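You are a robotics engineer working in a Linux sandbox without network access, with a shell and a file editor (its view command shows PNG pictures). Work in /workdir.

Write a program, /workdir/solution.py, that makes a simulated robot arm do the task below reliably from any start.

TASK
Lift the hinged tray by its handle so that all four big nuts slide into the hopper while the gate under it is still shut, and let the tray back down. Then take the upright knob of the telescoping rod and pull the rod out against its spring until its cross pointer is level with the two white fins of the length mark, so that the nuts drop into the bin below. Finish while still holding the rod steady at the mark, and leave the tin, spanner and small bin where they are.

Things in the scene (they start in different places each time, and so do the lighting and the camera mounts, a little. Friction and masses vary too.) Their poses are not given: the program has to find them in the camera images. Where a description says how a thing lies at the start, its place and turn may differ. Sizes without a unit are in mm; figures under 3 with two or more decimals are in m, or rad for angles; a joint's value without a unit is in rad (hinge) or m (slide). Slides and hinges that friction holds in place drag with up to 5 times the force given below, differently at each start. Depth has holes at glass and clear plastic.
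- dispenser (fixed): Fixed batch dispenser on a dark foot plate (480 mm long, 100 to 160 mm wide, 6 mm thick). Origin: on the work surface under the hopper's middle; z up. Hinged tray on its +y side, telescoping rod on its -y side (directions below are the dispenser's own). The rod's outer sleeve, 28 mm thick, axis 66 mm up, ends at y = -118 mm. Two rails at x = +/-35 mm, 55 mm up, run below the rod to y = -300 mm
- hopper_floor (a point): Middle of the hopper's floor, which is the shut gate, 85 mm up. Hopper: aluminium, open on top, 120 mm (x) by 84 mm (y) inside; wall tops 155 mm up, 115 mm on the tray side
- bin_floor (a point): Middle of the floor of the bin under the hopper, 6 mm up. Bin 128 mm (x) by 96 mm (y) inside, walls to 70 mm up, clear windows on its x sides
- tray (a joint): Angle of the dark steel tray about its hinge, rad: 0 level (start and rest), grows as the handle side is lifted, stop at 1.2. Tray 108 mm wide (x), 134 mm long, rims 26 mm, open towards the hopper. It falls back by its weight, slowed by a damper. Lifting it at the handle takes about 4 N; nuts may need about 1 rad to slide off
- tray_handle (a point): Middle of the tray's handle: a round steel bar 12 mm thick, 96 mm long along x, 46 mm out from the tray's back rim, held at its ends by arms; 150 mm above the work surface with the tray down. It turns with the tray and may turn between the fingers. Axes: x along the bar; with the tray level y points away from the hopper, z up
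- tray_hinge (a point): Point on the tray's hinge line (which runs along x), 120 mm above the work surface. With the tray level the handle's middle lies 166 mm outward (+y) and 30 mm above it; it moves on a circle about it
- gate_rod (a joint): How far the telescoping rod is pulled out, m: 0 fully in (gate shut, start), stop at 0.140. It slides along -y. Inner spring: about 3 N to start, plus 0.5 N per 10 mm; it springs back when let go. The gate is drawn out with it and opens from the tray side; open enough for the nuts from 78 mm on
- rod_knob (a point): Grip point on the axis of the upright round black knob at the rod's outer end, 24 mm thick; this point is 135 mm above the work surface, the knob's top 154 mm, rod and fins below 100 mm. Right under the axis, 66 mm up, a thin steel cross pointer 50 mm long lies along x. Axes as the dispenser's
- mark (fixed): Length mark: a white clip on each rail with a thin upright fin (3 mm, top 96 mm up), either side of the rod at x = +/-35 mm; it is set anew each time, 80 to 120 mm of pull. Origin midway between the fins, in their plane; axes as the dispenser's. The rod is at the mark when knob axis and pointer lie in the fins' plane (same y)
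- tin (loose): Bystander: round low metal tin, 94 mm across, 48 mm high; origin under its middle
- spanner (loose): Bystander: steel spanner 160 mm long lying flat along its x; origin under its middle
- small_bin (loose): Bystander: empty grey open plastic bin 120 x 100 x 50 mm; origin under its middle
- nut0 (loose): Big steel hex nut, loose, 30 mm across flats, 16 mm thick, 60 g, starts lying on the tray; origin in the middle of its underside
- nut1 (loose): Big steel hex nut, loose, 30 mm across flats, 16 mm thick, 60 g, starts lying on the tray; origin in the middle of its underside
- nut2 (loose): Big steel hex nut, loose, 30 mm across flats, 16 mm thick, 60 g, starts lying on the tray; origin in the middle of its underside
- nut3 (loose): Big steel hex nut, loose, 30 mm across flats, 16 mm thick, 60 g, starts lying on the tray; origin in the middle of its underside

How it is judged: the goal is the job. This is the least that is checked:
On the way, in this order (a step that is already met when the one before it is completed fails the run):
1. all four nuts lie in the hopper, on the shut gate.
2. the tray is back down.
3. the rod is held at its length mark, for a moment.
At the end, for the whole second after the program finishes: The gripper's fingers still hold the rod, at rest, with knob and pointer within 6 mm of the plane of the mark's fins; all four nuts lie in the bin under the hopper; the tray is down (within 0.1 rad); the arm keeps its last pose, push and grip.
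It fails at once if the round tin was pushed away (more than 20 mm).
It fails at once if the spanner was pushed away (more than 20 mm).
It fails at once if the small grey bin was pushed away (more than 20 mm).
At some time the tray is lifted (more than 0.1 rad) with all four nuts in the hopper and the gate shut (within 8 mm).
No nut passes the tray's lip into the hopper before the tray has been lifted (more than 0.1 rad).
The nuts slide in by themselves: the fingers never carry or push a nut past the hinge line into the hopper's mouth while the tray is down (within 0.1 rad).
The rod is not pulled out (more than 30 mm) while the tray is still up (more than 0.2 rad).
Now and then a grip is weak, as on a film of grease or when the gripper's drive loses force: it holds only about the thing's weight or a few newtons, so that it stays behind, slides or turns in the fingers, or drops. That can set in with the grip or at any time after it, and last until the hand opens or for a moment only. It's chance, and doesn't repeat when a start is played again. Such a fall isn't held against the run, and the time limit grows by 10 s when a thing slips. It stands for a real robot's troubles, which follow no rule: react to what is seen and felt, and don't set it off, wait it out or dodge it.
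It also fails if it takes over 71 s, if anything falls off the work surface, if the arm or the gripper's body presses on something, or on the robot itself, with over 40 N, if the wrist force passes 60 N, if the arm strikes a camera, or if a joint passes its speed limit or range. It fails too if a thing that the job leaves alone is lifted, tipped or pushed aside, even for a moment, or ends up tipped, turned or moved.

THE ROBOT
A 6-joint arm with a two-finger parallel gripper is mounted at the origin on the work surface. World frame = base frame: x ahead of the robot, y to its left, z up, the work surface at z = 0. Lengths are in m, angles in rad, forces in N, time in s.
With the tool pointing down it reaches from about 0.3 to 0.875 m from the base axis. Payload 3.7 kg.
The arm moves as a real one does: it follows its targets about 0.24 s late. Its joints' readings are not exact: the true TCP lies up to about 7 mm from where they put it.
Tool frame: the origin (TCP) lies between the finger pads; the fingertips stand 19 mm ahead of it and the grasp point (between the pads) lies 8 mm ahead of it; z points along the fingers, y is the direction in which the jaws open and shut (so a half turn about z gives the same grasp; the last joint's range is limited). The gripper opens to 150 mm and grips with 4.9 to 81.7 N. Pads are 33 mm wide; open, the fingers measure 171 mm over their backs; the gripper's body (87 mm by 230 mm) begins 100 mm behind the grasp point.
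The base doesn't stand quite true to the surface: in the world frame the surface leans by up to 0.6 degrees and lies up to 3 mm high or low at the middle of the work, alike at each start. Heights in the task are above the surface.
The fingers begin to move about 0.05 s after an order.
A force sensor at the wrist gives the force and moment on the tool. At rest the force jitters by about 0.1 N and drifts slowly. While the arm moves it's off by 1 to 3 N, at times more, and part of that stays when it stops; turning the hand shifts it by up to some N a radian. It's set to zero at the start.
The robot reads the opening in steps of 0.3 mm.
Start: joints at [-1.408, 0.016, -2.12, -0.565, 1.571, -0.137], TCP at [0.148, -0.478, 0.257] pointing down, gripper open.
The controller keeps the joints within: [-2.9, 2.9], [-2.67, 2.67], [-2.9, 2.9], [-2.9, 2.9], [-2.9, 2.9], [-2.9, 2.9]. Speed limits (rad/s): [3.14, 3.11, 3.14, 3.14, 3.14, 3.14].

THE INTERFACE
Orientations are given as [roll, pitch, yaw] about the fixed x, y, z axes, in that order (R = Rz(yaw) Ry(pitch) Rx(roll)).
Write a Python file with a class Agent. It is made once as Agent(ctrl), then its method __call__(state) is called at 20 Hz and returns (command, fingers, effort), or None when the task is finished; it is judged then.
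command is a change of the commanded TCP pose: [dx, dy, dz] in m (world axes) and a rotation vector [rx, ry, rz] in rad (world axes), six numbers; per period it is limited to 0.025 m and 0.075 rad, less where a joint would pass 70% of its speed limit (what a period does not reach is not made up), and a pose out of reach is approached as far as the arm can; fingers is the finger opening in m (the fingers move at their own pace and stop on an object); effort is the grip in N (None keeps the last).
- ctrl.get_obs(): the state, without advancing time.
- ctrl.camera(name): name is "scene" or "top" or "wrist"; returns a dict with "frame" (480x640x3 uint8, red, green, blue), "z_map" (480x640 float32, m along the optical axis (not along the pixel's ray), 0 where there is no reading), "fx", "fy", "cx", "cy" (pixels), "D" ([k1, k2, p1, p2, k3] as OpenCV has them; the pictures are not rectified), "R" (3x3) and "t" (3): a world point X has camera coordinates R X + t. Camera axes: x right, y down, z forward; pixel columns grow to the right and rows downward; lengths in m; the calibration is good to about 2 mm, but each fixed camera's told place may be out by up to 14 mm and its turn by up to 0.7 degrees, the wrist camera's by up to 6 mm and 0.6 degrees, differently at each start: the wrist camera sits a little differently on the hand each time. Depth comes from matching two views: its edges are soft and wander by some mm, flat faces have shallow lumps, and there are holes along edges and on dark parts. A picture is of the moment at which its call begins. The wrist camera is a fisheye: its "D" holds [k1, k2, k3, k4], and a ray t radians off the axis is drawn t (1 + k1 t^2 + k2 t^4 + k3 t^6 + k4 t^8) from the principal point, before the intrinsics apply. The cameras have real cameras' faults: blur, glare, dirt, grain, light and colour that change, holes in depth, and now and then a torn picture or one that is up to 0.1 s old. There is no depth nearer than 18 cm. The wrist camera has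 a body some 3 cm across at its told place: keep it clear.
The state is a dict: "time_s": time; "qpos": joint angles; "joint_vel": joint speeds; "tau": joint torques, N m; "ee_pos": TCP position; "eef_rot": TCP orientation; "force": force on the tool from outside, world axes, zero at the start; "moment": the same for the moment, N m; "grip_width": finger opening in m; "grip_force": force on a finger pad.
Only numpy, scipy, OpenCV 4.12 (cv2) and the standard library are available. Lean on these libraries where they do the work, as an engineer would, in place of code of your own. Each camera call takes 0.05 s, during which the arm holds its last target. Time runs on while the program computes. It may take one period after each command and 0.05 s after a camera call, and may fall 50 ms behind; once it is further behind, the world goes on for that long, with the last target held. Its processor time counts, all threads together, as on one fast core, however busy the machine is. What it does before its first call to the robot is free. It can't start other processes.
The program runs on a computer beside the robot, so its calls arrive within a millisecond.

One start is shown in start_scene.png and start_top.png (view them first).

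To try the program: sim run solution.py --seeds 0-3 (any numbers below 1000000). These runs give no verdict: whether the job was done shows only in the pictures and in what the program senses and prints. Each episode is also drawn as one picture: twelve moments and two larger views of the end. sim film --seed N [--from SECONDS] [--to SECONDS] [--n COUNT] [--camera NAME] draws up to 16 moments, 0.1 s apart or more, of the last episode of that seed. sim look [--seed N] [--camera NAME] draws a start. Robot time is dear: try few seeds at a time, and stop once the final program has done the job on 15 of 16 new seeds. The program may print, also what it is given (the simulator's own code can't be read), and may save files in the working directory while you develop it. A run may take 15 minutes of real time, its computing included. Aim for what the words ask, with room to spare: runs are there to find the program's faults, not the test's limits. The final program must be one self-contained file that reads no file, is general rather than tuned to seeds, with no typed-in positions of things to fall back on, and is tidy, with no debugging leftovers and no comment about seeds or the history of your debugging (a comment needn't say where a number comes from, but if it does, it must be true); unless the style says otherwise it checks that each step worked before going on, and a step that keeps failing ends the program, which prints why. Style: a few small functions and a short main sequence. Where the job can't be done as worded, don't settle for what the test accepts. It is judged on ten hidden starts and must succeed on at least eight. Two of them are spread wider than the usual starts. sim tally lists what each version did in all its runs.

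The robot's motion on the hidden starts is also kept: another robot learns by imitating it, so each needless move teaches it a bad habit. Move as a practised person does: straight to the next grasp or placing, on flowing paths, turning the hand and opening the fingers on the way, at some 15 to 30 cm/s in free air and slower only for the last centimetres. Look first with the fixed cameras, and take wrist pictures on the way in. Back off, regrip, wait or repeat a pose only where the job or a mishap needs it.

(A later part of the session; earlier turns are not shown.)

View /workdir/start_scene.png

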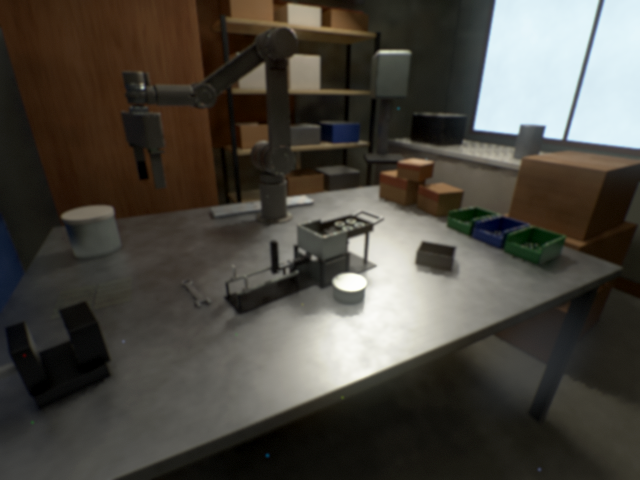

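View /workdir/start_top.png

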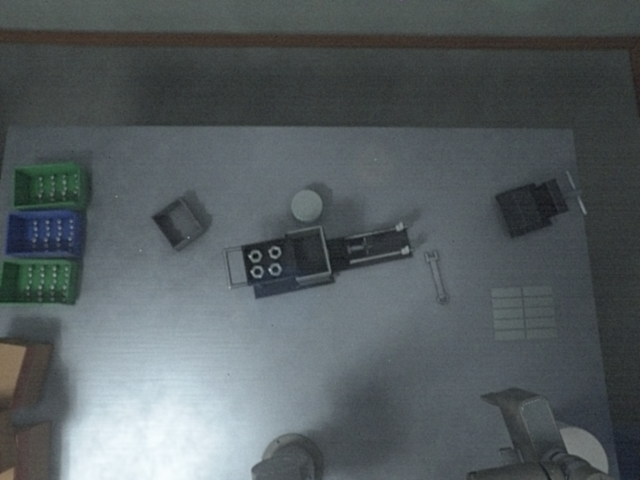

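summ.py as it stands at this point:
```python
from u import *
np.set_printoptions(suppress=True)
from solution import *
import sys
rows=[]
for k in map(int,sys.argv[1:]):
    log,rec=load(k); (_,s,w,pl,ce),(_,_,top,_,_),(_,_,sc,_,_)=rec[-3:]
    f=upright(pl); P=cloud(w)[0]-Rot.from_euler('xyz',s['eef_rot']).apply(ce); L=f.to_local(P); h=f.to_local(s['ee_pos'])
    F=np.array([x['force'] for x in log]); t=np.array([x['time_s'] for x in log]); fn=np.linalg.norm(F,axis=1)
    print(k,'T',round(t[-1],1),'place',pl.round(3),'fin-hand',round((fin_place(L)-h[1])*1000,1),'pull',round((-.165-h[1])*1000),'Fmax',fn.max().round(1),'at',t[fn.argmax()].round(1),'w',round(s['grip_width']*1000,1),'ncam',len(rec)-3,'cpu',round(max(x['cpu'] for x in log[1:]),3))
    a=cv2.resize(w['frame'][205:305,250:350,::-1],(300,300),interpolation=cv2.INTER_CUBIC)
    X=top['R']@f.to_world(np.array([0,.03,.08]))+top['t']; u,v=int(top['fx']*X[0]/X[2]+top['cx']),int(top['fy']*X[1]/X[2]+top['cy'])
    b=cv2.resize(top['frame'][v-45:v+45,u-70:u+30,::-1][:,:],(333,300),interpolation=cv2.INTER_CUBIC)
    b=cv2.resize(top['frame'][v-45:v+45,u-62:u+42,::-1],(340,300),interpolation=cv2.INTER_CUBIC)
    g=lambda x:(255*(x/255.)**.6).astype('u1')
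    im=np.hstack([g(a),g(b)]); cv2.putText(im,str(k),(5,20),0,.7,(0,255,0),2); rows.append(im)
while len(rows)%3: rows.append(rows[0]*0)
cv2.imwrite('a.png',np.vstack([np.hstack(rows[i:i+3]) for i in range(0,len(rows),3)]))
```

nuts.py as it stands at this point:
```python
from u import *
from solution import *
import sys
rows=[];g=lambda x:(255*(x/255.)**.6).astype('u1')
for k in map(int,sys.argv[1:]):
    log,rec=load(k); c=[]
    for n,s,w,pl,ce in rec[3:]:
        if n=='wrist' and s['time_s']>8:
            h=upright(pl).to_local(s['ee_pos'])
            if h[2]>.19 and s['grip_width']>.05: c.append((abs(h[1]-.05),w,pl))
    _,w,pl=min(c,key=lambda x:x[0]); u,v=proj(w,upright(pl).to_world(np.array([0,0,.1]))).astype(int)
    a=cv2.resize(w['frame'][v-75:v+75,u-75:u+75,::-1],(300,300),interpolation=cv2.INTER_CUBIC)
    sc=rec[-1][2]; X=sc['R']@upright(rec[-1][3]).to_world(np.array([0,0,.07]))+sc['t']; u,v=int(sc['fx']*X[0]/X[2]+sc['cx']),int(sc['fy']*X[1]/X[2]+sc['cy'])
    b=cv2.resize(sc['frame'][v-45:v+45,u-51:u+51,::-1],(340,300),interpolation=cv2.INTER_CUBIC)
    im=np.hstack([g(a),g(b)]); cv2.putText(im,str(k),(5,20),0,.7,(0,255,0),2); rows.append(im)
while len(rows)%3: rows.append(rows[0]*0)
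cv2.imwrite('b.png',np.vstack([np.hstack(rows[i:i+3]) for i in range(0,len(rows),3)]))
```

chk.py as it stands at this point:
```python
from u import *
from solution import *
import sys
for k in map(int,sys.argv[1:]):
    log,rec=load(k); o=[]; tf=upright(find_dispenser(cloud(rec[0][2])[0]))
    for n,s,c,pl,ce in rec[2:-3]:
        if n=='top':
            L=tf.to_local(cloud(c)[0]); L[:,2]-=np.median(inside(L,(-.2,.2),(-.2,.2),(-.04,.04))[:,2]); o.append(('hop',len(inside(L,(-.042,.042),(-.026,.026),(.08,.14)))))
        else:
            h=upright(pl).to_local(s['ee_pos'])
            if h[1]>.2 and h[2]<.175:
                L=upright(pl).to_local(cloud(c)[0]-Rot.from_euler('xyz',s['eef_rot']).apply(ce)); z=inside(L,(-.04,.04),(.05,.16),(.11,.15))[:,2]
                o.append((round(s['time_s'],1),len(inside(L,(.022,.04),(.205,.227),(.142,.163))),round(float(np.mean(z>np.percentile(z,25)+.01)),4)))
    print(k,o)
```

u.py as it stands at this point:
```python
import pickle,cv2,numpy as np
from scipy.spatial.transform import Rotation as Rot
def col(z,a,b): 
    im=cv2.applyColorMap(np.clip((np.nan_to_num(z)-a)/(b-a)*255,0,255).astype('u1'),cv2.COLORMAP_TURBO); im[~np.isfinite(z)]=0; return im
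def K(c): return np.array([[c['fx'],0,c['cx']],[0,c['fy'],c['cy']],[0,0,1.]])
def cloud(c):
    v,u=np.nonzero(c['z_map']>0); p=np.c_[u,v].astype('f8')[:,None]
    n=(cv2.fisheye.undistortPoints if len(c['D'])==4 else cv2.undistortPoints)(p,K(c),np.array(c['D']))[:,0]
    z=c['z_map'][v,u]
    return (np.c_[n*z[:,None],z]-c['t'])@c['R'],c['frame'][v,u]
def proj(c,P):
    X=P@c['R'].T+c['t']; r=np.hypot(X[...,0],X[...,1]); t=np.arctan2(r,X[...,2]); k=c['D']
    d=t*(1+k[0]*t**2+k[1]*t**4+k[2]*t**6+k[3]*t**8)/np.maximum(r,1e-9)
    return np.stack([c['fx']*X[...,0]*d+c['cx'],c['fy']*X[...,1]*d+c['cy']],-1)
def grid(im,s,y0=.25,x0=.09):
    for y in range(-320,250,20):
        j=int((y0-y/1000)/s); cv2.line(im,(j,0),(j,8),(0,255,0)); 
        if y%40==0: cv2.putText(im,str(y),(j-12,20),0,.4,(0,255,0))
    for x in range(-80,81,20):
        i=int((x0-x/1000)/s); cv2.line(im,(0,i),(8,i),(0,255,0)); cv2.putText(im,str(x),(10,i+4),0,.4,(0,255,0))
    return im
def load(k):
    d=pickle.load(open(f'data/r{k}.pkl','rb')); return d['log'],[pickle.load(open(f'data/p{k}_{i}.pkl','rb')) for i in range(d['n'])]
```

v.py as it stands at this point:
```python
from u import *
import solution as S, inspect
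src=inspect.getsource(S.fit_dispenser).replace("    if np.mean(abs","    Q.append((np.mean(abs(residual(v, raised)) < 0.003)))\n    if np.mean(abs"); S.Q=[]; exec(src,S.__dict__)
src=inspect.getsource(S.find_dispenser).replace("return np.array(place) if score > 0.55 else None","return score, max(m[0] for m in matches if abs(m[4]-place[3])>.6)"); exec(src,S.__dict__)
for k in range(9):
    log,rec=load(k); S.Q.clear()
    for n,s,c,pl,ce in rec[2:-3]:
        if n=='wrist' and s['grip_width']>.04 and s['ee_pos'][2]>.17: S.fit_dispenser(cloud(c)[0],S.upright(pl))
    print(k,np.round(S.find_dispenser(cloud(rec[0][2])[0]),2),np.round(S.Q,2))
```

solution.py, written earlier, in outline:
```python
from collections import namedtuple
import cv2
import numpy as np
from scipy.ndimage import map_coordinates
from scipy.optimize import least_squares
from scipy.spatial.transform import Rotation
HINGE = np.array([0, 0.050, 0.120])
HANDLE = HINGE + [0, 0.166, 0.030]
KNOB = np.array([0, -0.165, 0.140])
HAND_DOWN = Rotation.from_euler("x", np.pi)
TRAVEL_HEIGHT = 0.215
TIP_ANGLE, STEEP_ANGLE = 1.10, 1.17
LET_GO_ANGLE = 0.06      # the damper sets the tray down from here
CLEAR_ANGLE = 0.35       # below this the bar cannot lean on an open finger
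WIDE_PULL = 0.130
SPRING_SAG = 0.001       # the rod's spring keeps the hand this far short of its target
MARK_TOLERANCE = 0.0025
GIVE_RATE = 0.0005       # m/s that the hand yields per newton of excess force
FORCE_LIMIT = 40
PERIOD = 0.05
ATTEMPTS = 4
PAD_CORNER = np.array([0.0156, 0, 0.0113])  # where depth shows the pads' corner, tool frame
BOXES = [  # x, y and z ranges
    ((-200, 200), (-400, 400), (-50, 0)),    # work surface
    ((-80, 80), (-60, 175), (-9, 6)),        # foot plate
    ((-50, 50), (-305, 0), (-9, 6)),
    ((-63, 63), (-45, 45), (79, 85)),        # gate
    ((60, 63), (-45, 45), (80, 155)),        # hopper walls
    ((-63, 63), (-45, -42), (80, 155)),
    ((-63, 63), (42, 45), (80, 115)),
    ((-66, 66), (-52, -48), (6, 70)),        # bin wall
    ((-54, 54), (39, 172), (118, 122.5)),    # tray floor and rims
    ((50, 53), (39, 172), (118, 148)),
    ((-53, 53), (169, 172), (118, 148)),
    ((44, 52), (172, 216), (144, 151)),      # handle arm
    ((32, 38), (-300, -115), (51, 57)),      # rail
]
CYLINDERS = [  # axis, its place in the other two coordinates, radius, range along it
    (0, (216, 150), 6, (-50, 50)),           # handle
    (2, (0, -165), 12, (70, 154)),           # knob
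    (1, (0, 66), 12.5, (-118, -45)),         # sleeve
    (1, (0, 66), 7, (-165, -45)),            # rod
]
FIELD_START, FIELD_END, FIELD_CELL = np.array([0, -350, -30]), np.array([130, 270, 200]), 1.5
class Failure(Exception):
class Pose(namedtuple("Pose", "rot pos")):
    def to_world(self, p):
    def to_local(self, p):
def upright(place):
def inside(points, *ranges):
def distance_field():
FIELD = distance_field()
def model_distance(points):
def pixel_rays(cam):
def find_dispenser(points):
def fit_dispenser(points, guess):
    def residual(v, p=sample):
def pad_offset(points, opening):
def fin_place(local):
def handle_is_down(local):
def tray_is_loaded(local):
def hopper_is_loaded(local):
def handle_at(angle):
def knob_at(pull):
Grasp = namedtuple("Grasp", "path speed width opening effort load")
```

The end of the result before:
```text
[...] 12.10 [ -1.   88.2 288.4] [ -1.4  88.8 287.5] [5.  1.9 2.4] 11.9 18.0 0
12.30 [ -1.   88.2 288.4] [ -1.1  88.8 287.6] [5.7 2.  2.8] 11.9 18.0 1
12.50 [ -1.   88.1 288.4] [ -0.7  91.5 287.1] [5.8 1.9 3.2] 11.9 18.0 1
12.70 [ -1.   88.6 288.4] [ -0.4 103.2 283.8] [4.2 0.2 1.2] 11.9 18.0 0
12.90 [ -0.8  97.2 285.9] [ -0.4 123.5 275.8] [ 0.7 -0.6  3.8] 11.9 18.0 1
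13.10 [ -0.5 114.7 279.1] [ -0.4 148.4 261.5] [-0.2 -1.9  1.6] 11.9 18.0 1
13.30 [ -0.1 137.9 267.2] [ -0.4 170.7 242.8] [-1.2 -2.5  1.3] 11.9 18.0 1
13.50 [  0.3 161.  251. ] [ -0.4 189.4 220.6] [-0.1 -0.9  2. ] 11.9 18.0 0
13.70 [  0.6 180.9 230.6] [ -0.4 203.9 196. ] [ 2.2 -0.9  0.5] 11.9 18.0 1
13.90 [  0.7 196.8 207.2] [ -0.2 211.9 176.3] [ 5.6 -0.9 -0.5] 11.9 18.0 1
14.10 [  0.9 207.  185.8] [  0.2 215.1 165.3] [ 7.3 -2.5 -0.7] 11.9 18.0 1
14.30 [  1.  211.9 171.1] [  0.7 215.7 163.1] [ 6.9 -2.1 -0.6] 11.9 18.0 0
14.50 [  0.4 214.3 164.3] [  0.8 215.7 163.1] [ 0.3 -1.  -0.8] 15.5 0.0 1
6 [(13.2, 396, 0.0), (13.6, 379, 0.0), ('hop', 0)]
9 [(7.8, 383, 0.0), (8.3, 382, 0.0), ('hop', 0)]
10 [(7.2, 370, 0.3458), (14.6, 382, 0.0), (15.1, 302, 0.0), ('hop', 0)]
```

```bash
cd /workdir; cat solution.py wrap.txt > dev.py; sim run dev.py --seeds 100-107 | grep -v drawn; python3 summ.py $(seq 11 18); python3 nuts.py $(seq 11 18); python3 chk.py $(seq 11 18)
```

View /workdir/a.png

View /workdir/b.png

```text
seed 100: ran (16.85 s, 0.1 s of it while the program computed)
  peaks (forces smoothed over 0.04 s; joint_speed as a share of its limit): {'wrist_N': 15.05, 'joint_speed': 0.25}
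  printed:
    Done: tray and hopper are empty and the rod is held at its mark.
    log 14 end 15.3
seed 101: ran (16.54 s, 0.14 s of it while the program computed)
  peaks (forces smoothed over 0.04 s; joint_speed as a share of its limit): {'wrist_N': 20.33, 'joint_speed': 0.26}
  printed:
    Done: tray and hopper are empty and the rod is held at its mark.
    log 12 end 14.99
seed 102: ran (16.67 s, 0.12 s of it while the program computed)
  peaks (forces smoothed over 0.04 s; joint_speed as a share of its limit): {'wrist_N': 19.68, 'joint_speed': 0.24}
  printed:
    Done: tray and hopper are empty and the rod is held at its mark.
    log 11 end 15.12
seed 103: ran (16.77 s, 0.12 s of it while the program computed)
  peaks (forces smoothed over 0.04 s; joint_speed as a share of its limit): {'wrist_N': 21.82, 'joint_speed': 0.22}
  printed:
    Done: tray and hopper are empty and the rod is held at its mark.
    log 13 end 15.22
seed 104: ran (16.7 s, 0.1 s of it while the program computed)
  peaks (forces smoothed over 0.04 s; joint_speed as a share of its limit): {'wrist_N': 18.15, 'joint_speed': 0.22}
  printed:
    Done: tray and hopper are empty and the rod is held at its mark.
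    log 15 end 15.15
seed 105: ran (17.19 s, 0.14 s of it while the program computed)
  peaks (forces smoothed over 0.04 s; joint_speed as a share of its limit): {'wrist_N': 21.41, 'joint_speed': 0.25}
  printed:
    Done: tray and hopper are empty and the rod is held at its mark.
    log 17 end 15.64
seed 106: ran (17.2 s, 0.15 s of it while the program computed)
  peaks (forces smoothed over 0.04 s; joint_speed as a share of its limit): {'wrist_N': 18.6, 'joint_speed': 0.21}
  printed:
    Done: tray and hopper are empty and the rod is held at its mark.
    log 16 end 15.65
seed 107: ran (16.56 s, 0.11 s of it while the program computed)
  peaks (forces smoothed over 0.04 s; joint_speed as a share of its limit): {'wrist_N': 23.95, 'joint_speed': 0.27}
  printed:
    Done: tray and hopper are empty and the rod is held at its mark.
    log 18 end 15.01
8 run
11 T 15.1 place [ 0.427 -0.022 -0.008 -0.112] fin-hand 0.5 pull 101 Fmax 20.1 at 6.6 w 23.5 ncam 21 cpu 0.04
12 T 15.0 place [ 0.455 -0.013 -0.006  0.068] fin-hand 0.5 pull 82 Fmax 21.3 at 6.7 w 23.5 ncam 21 cpu 0.047
13 T 15.2 place [ 0.528 -0.062 -0.005  0.225] fin-hand -0.6 pull 115 Fmax 24.5 at 6.5 w 23.5 ncam 21 cpu 0.046
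14 T 15.3 place [ 0.506  0.013 -0.005 -0.271] fin-hand 0.1 pull 94 Fmax 16.1 at 7.0 w 23.5 ncam 21 cpu 0.043
15 T 15.2 place [ 0.52  -0.027 -0.005 -0.215] fin-hand -0.5 pull 88 Fmax 18.9 at 6.8 w 23.5 ncam 21 cpu 0.047
16 T 15.6 place [ 0.601  0.019 -0.004 -0.011] fin-hand -0.5 pull 112 Fmax 19.8 at 7.2 w 23.5 ncam 21 cpu 0.043
17 T 15.6 place [ 0.447  0.073 -0.005  0.023] fin-hand -0.3 pull 109 Fmax 22.6 at 5.7 w 23.5 ncam 21 cpu 0.046
18 T 15.0 place [ 0.454 -0.051 -0.006  0.157] fin-hand -0.8 pull 115 Fmax 25.0 at 6.3 w 23.5 ncam 21 cpu 0.058
11 [(9.4, 387, 0.0), (9.8, 351, 0.0), ('hop', 0)]
12 [(9.4, 383, 0.0), (9.8, 356, 0.0), ('hop', 0)]
13 [(9.3, 387, 0.0), (9.8, 383, 0.0), ('hop', 0)]
14 [(9.6, 391, 0.0), (10.1, 365, 0.0), ('hop', 0)]
15 [(9.5, 379, 0.0), (9.9, 384, 0.0), ('hop', 0)]
16 [(9.8, 380, 0.0), (10.2, 373, 0.0), ('hop', 0)]
17 [(9.8, 387, 0.0), (10.2, 355, 0.0), ('hop', 0)]
18 [(9.1, 390, 0.0), (9.6, 340, 0.0), ('hop', 0)]
```

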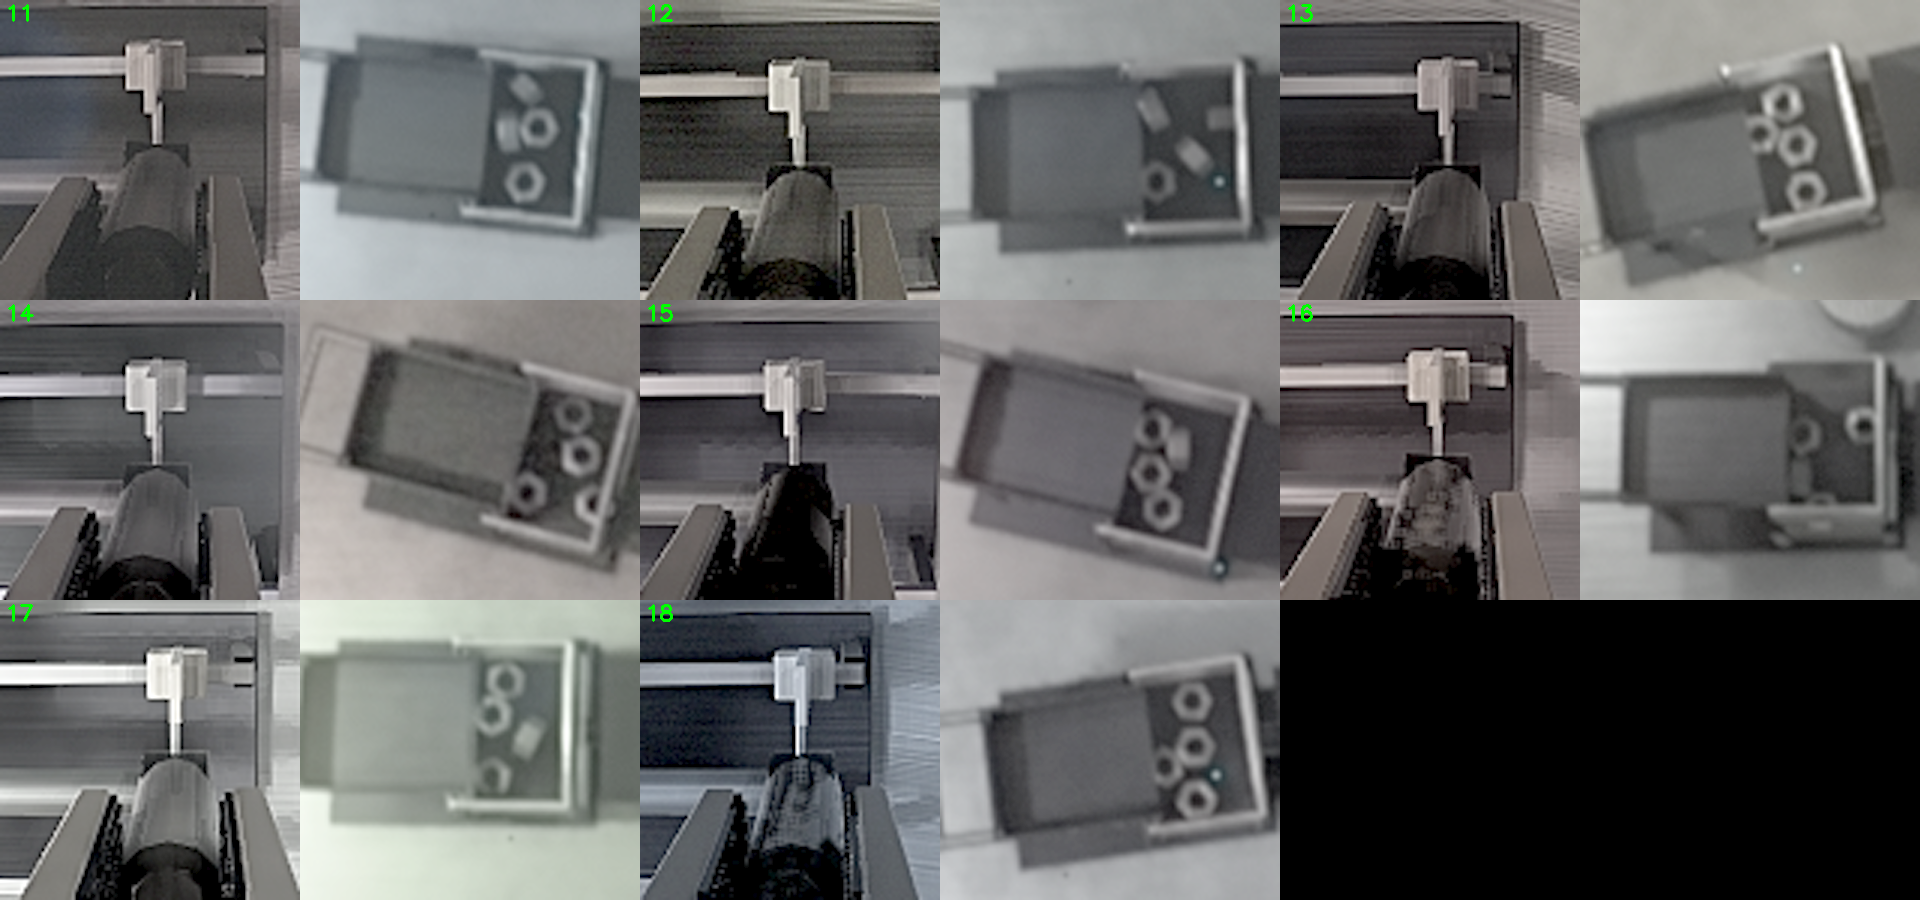

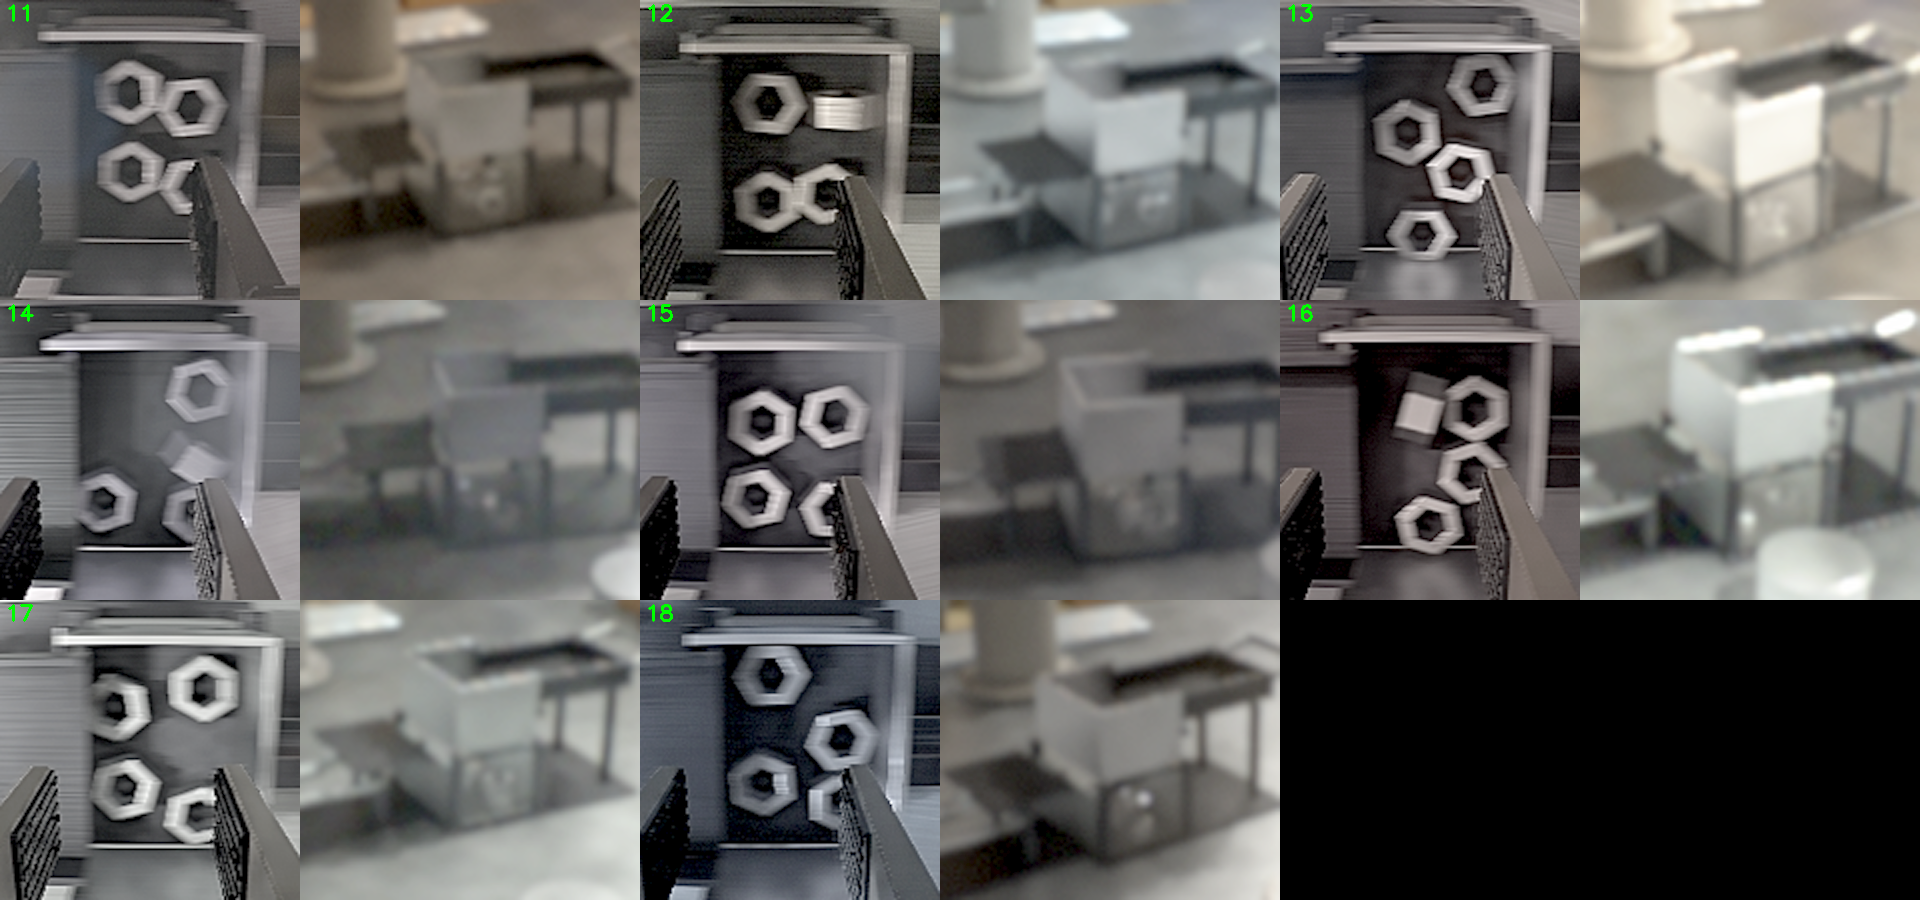

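```bash
cd /workdir; cat > v.py <<'E'
from u import *
from solution import *
log,rec=load(12); tf=upright(find_dispenser(cloud(rec[0][2])[0])); L=tf.to_local(cloud(rec[-2][2])[0]); L[:,2]-=np.median(inside(L,(-.2,.2),(-.2,.2),(-.04,.04))[:,2])
for y in range(-45,0,6):
    z=inside(L,(-.01,.045),(y/1e3,y/1e3+.006),(-.02,.2))[:,2]; print(y,len(z),len(z) and np.percentile(z*1e3,[50,95]).round())
E
python3 v.py; sim run solution.py --seeds 108-115 | tee out.txt | grep -v drawn; python3 - <<'E'
import re,cv2,numpy as np
t=[]
for p in re.findall(r'picture: (\S+)',open('out.txt').read()):
    im=cv2.imread(p); a=cv2.resize(im[860:960,245:345],(360,360),interpolation=cv2.INTER_CUBIC); b=cv2.resize(im[800:1000,730:1060],(594,360),interpolation=cv2.INTER_CUBIC)
    x=(255*(np.hstack([a,b])/255.)**.65).astype('u1'); cv2.putText(x,p[-7:-4],(5,20),0,.7,(0,255,0),2); t.append(x)
cv2.imwrite('a.png',np.vstack([np.hstack(t[i:i+2]) for i in range(0,8,2)]))
E
```

View /workdir/a.png

```text
-45 33 [65. 89.]
-39 38 [21. 54.]
-33 41 [ 9. 40.]
-27 38 [10. 33.]
-21 32 [10. 25.]
-15 19 [10. 28.]
-9 25 [11. 30.]
-3 38 [14. 30.]
seed 108: ran (16.67 s, 0.12 s of it while the program computed)
  peaks (forces smoothed over 0.04 s; joint_speed as a share of its limit): {'wrist_N': 21.78, 'joint_speed': 0.21}
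  printed:
    Done: tray and hopper are empty and the rod is held at its mark.
seed 109: ran (16.51 s, 0.11 s of it while the program computed)
  peaks (forces smoothed over 0.04 s; joint_speed as a share of its limit): {'wrist_N': 18.08, 'joint_speed': 0.26}
  printed:
    Done: tray and hopper are empty and the rod is held at its mark.
seed 110: ran (16.89 s, 0.14 s of it while the program computed)
  peaks (forces smoothed over 0.04 s; joint_speed as a share of its limit): {'wrist_N': 21.53, 'joint_speed': 0.27}
  printed:
    Done: tray and hopper are empty and the rod is held at its mark.
seed 111: ran (16.65 s, 0.15 s of it while the program computed)
  peaks (forces smoothed over 0.04 s; joint_speed as a share of its limit): {'wrist_N': 23.28, 'joint_speed': 0.25}
  printed:
    Done: tray and hopper are empty and the rod is held at its mark.
seed 112: ran (16.88 s, 0.13 s of it while the program computed)
  peaks (forces smoothed over 0.04 s; joint_speed as a share of its limit): {'wrist_N': 16.16, 'joint_speed': 0.2}
  printed:
    Done: tray and hopper are empty and the rod is held at its mark.
seed 113: ran (16.56 s, 0.16 s of it while the program computed)
  peaks (forces smoothed over 0.04 s; joint_speed as a share of its limit): {'wrist_N': 22.03, 'joint_speed': 0.21}
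  printed:
    Done: tray and hopper are empty and the rod is held at its mark.
seed 114: ran (15.96 s, 0.11 s of it while the program computed)
  peaks (forces smoothed over 0.04 s; joint_speed as a share of its limit): {'wrist_N': 22.78, 'joint_speed': 0.24}
  printed:
    Done: tray and hopper are empty and the rod is held at its mark.
seed 115: ran (16.49 s, 0.14 s of it while the program computed)
  peaks (forces smoothed over 0.04 s; joint_speed as a share of its limit): {'wrist_N': 24.74, 'joint_speed': 0.23}
  printed:
    Done: tray and hopper are empty and the rod is held at its mark.
8 run
```

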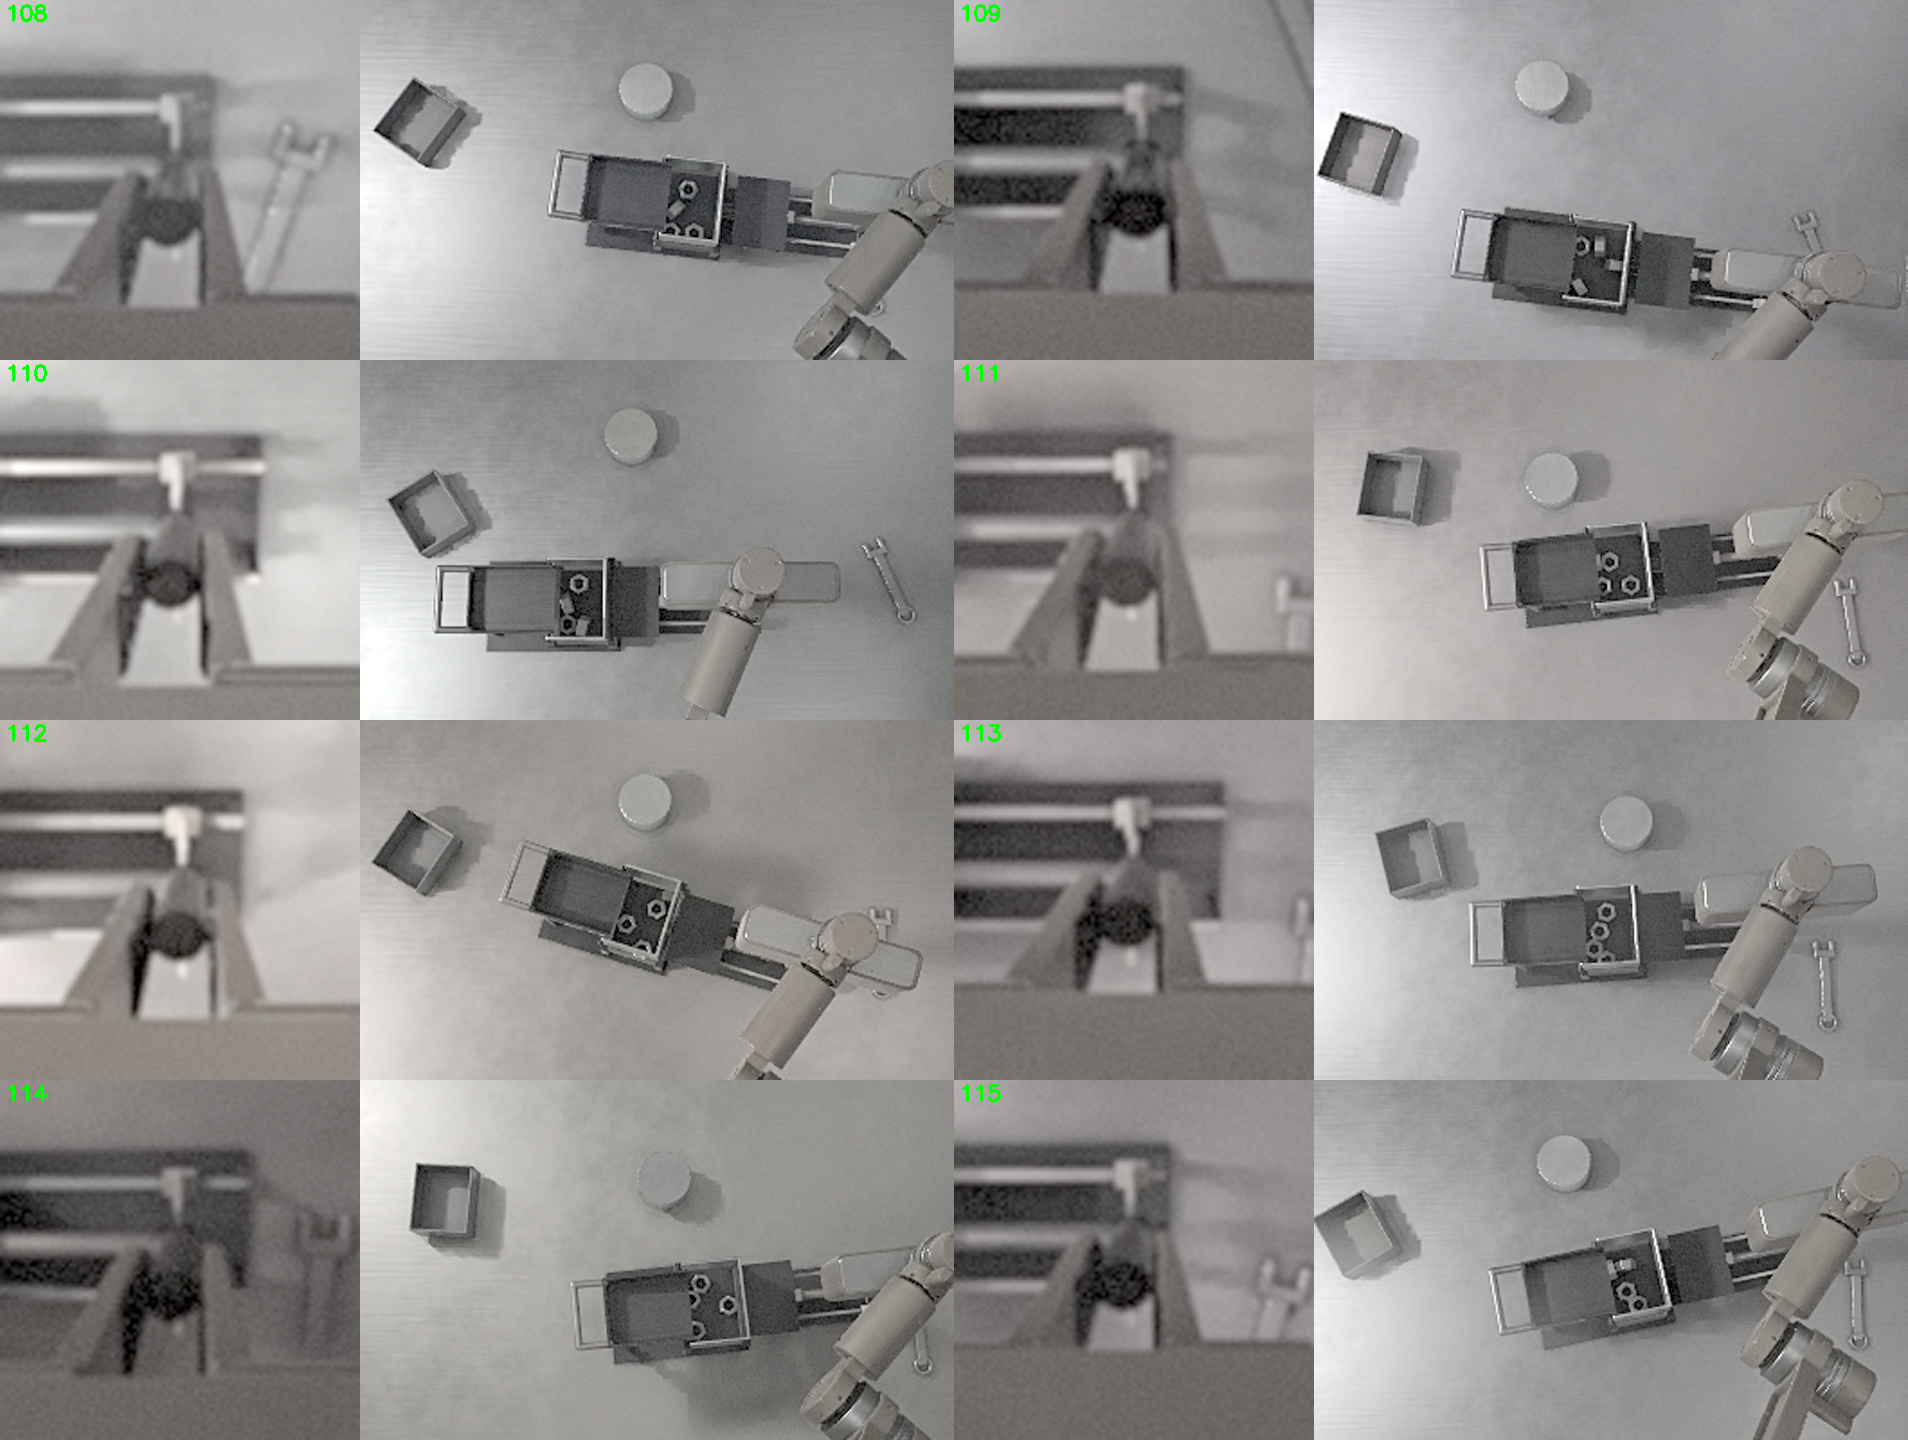

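```bash
cd /workdir; sim film --seed 111 --from 10.4 --to 11.3 --n 4 --camera wrist; sim film --seed 112 --from 10.6 --to 11.5 --n 4 --camera wrist; sim tally; python3 - <<'E'
import glob,cv2,numpy as np
cv2.imwrite('a.png',np.vstack([cv2.imread(glob.glob(f'pics/part_*_{s}.png')[0]) for s in (111,112)]))
E
```

View /workdir/a.png

```text
picture: /workdir/pics/part_1_111.png
picture: /workdir/pics/part_2_112.png
version 1, grab.py: 12 runs, on seeds 0-11; peak wrist force 0 N, highest fall 0 mm, largest shift of a thing to be left alone 0 mm
version 2, fly.py: 1 runs, on seeds 0; peak wrist force 1 N, highest fall 0 mm, largest shift of a thing to be left alone 0 mm
version 3, dev.py: 1 runs, on seeds 0; peak wrist force 23 N, highest fall 46 mm, largest shift of a thing to be left alone 0 mm
version 4, dev.py: 2 runs, on seeds 1-2; peak wrist force 31 N, highest fall 44 mm, largest shift of a thing to be left alone 0 mm
version 5, dev.py: 4 runs, on seeds 3-6; peak wrist force 36 N, highest fall 43 mm, largest shift of a thing to be left alone 0 mm
version 6, devf.py: 1 runs, on seeds 7; peak wrist force 18 N, highest fall 60 mm, largest shift of a thing to be left alone 0 mm
version 7, devf.py: 1 runs, on seeds 8; peak wrist force 19 N, highest fall 10 mm, largest shift of a thing to be left alone 0 mm
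version 8, devf.py: 1 runs, on seeds 8; peak wrist force 19 N, highest fall 44 mm, largest shift of a thing to be left alone 0 mm
version 9, devf.py: 1 runs, on seeds 9; peak wrist force 11 N, highest fall 59 mm, largest shift of a thing to be left alone 0 mm
version 10, devf.py: 1 runs, on seeds 10; peak wrist force 19 N, highest fall 56 mm, largest shift of a thing to be left alone 0 mm
version 11, dev.py: 8 runs, on seeds 100-107; peak wrist force 24 N, highest fall 67 mm, largest shift of a thing to be left alone 0 mm
version 12, solution.py as it stands: 8 runs, on seeds 108-115; peak wrist force 25 N, highest fall 54 mm, largest shift of a thing to be left alone 0 mm
```

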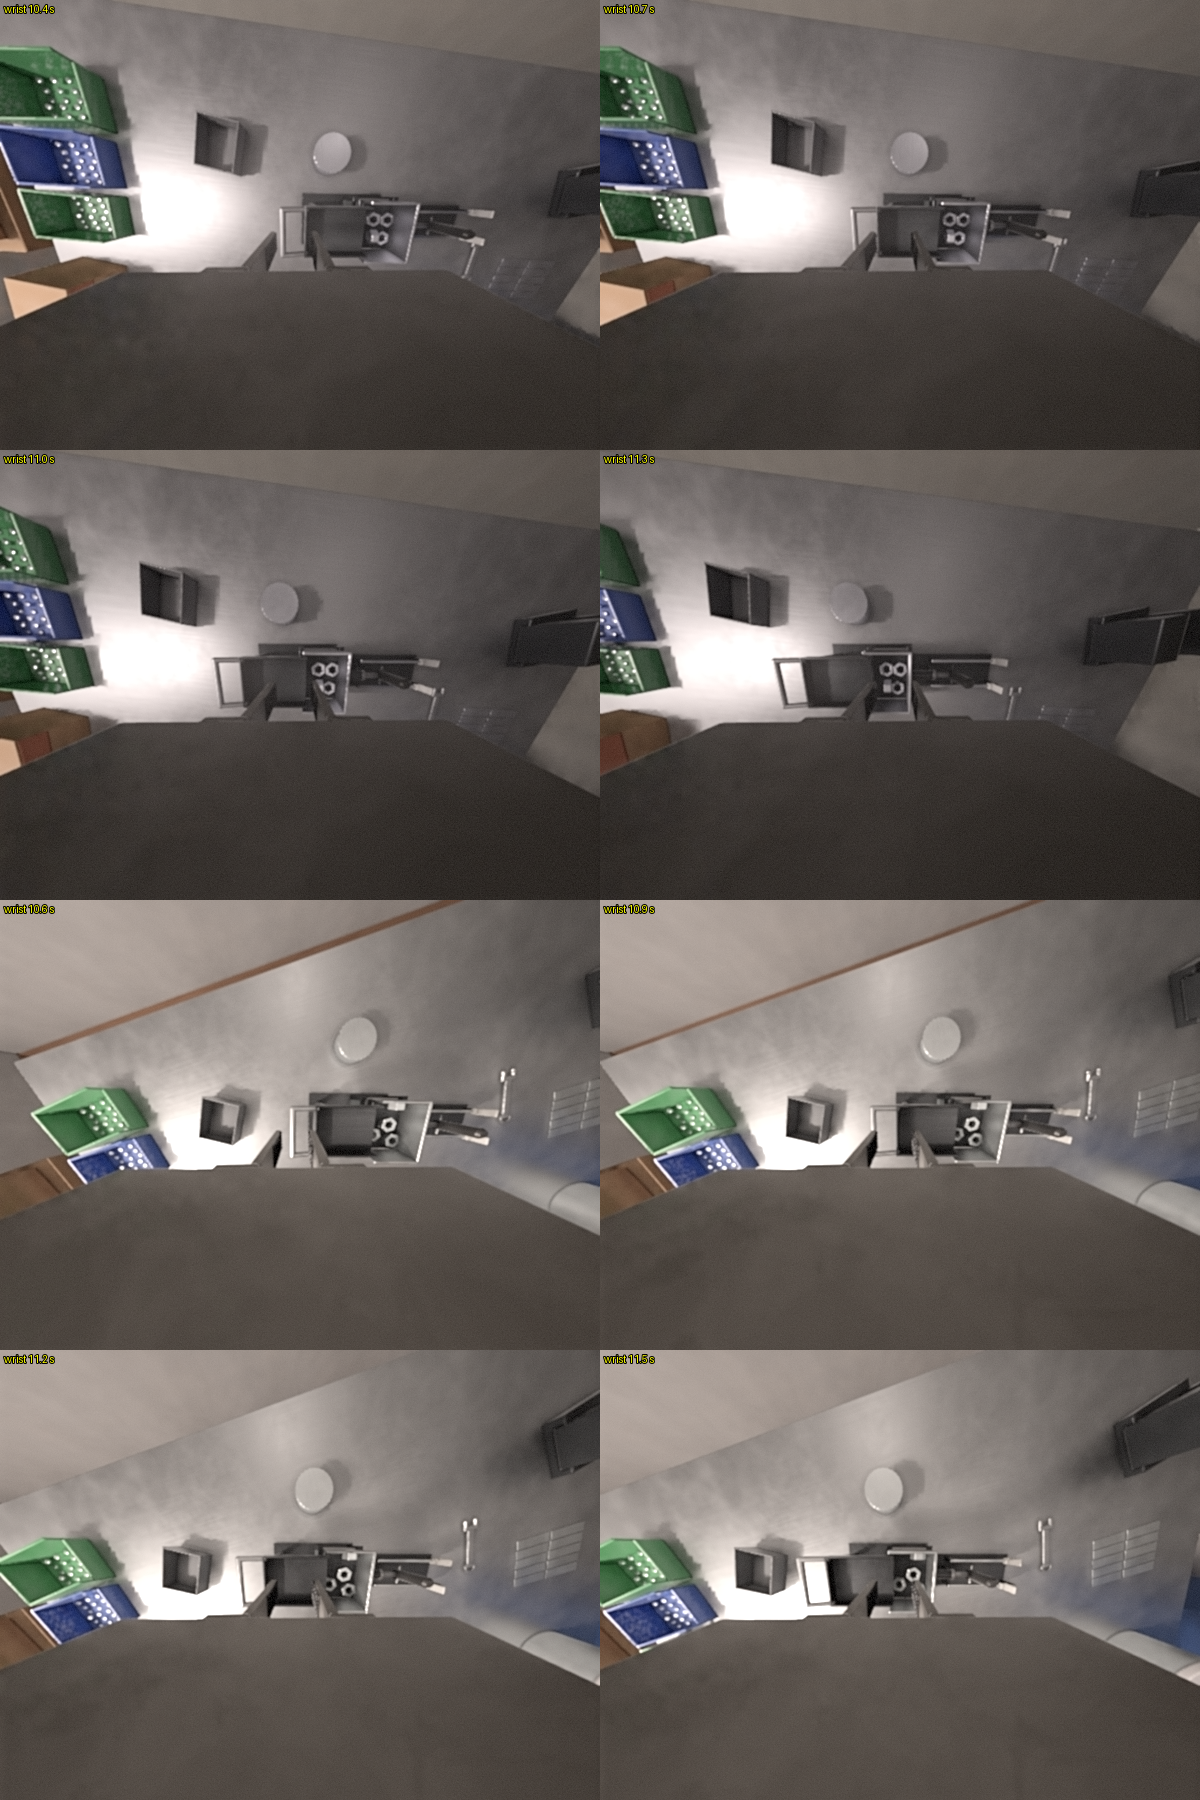

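```bash
cd /workdir; sim film --seed 112 --from 13.4 --to 16.4 --n 4 --camera top;  python3 - <<'E'
import glob,cv2,numpy as np
p=sorted(glob.glob('pics/part_*_112.png'))[-1]; im=cv2.imread(p); print(p,im.shape)
t=[cv2.resize(im[y+195:y+285,x+255:x+345],(720,720),interpolation=cv2.INTER_CUBIC) for y in (0,450) for x in (0,600)]
cv2.imwrite('a.png',(255*(np.vstack([np.hstack(t[:2]),np.hstack(t[2:])])/255.)**.65).astype('u1'))
E
```

View /workdir/a.png

```text
picture: /workdir/pics/part_3_112.png
pics/part_3_112.png (900, 1200, 3)
```

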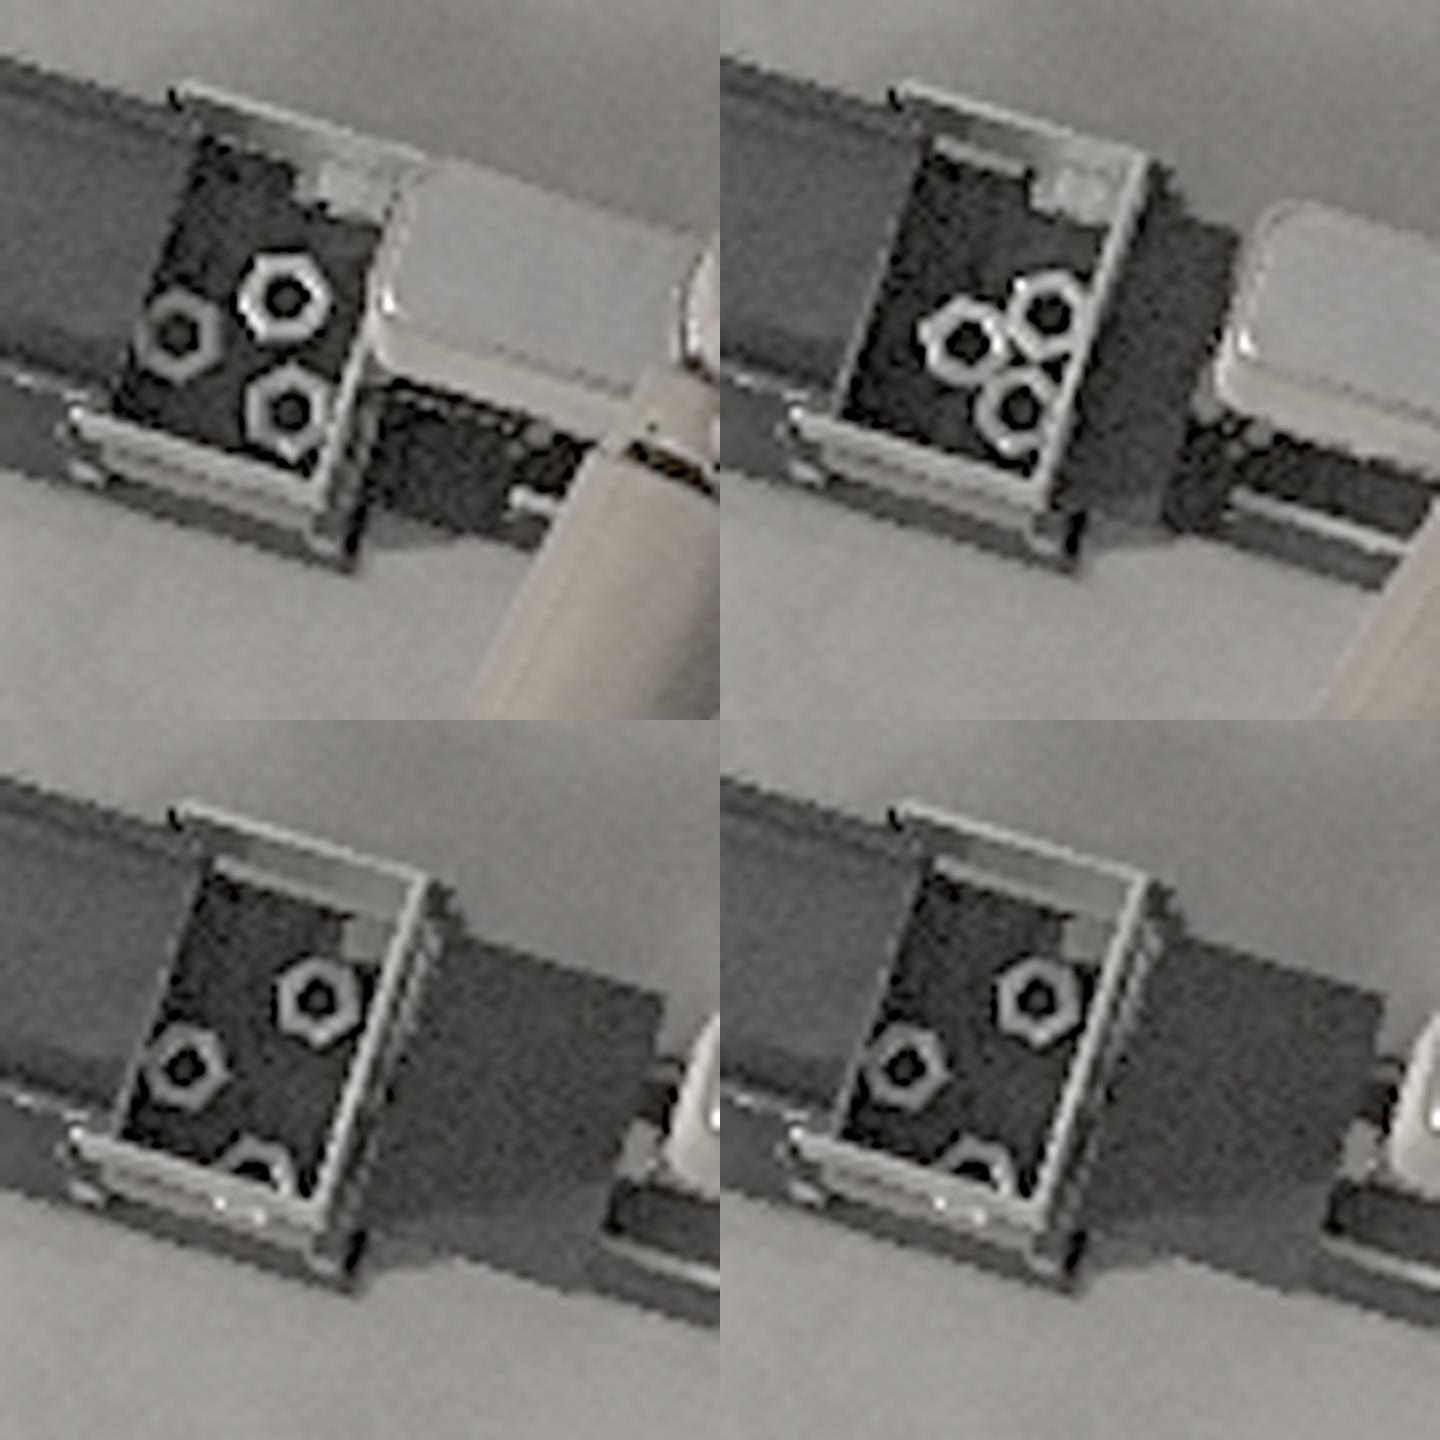

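```bash
cd /workdir; rm -rf data __pycache__ a.png b.png c.png out.txt wrap*.txt dev*.py grab.py fly.py coarse.py fitgeo.py u.py v.py v2.py lg.py summ.py nuts.py chk.py; ls; wc -l solution.py
```

```text
A.npy
pics
solution.py
start_scene.png
start_top.png
433 solution.py
```

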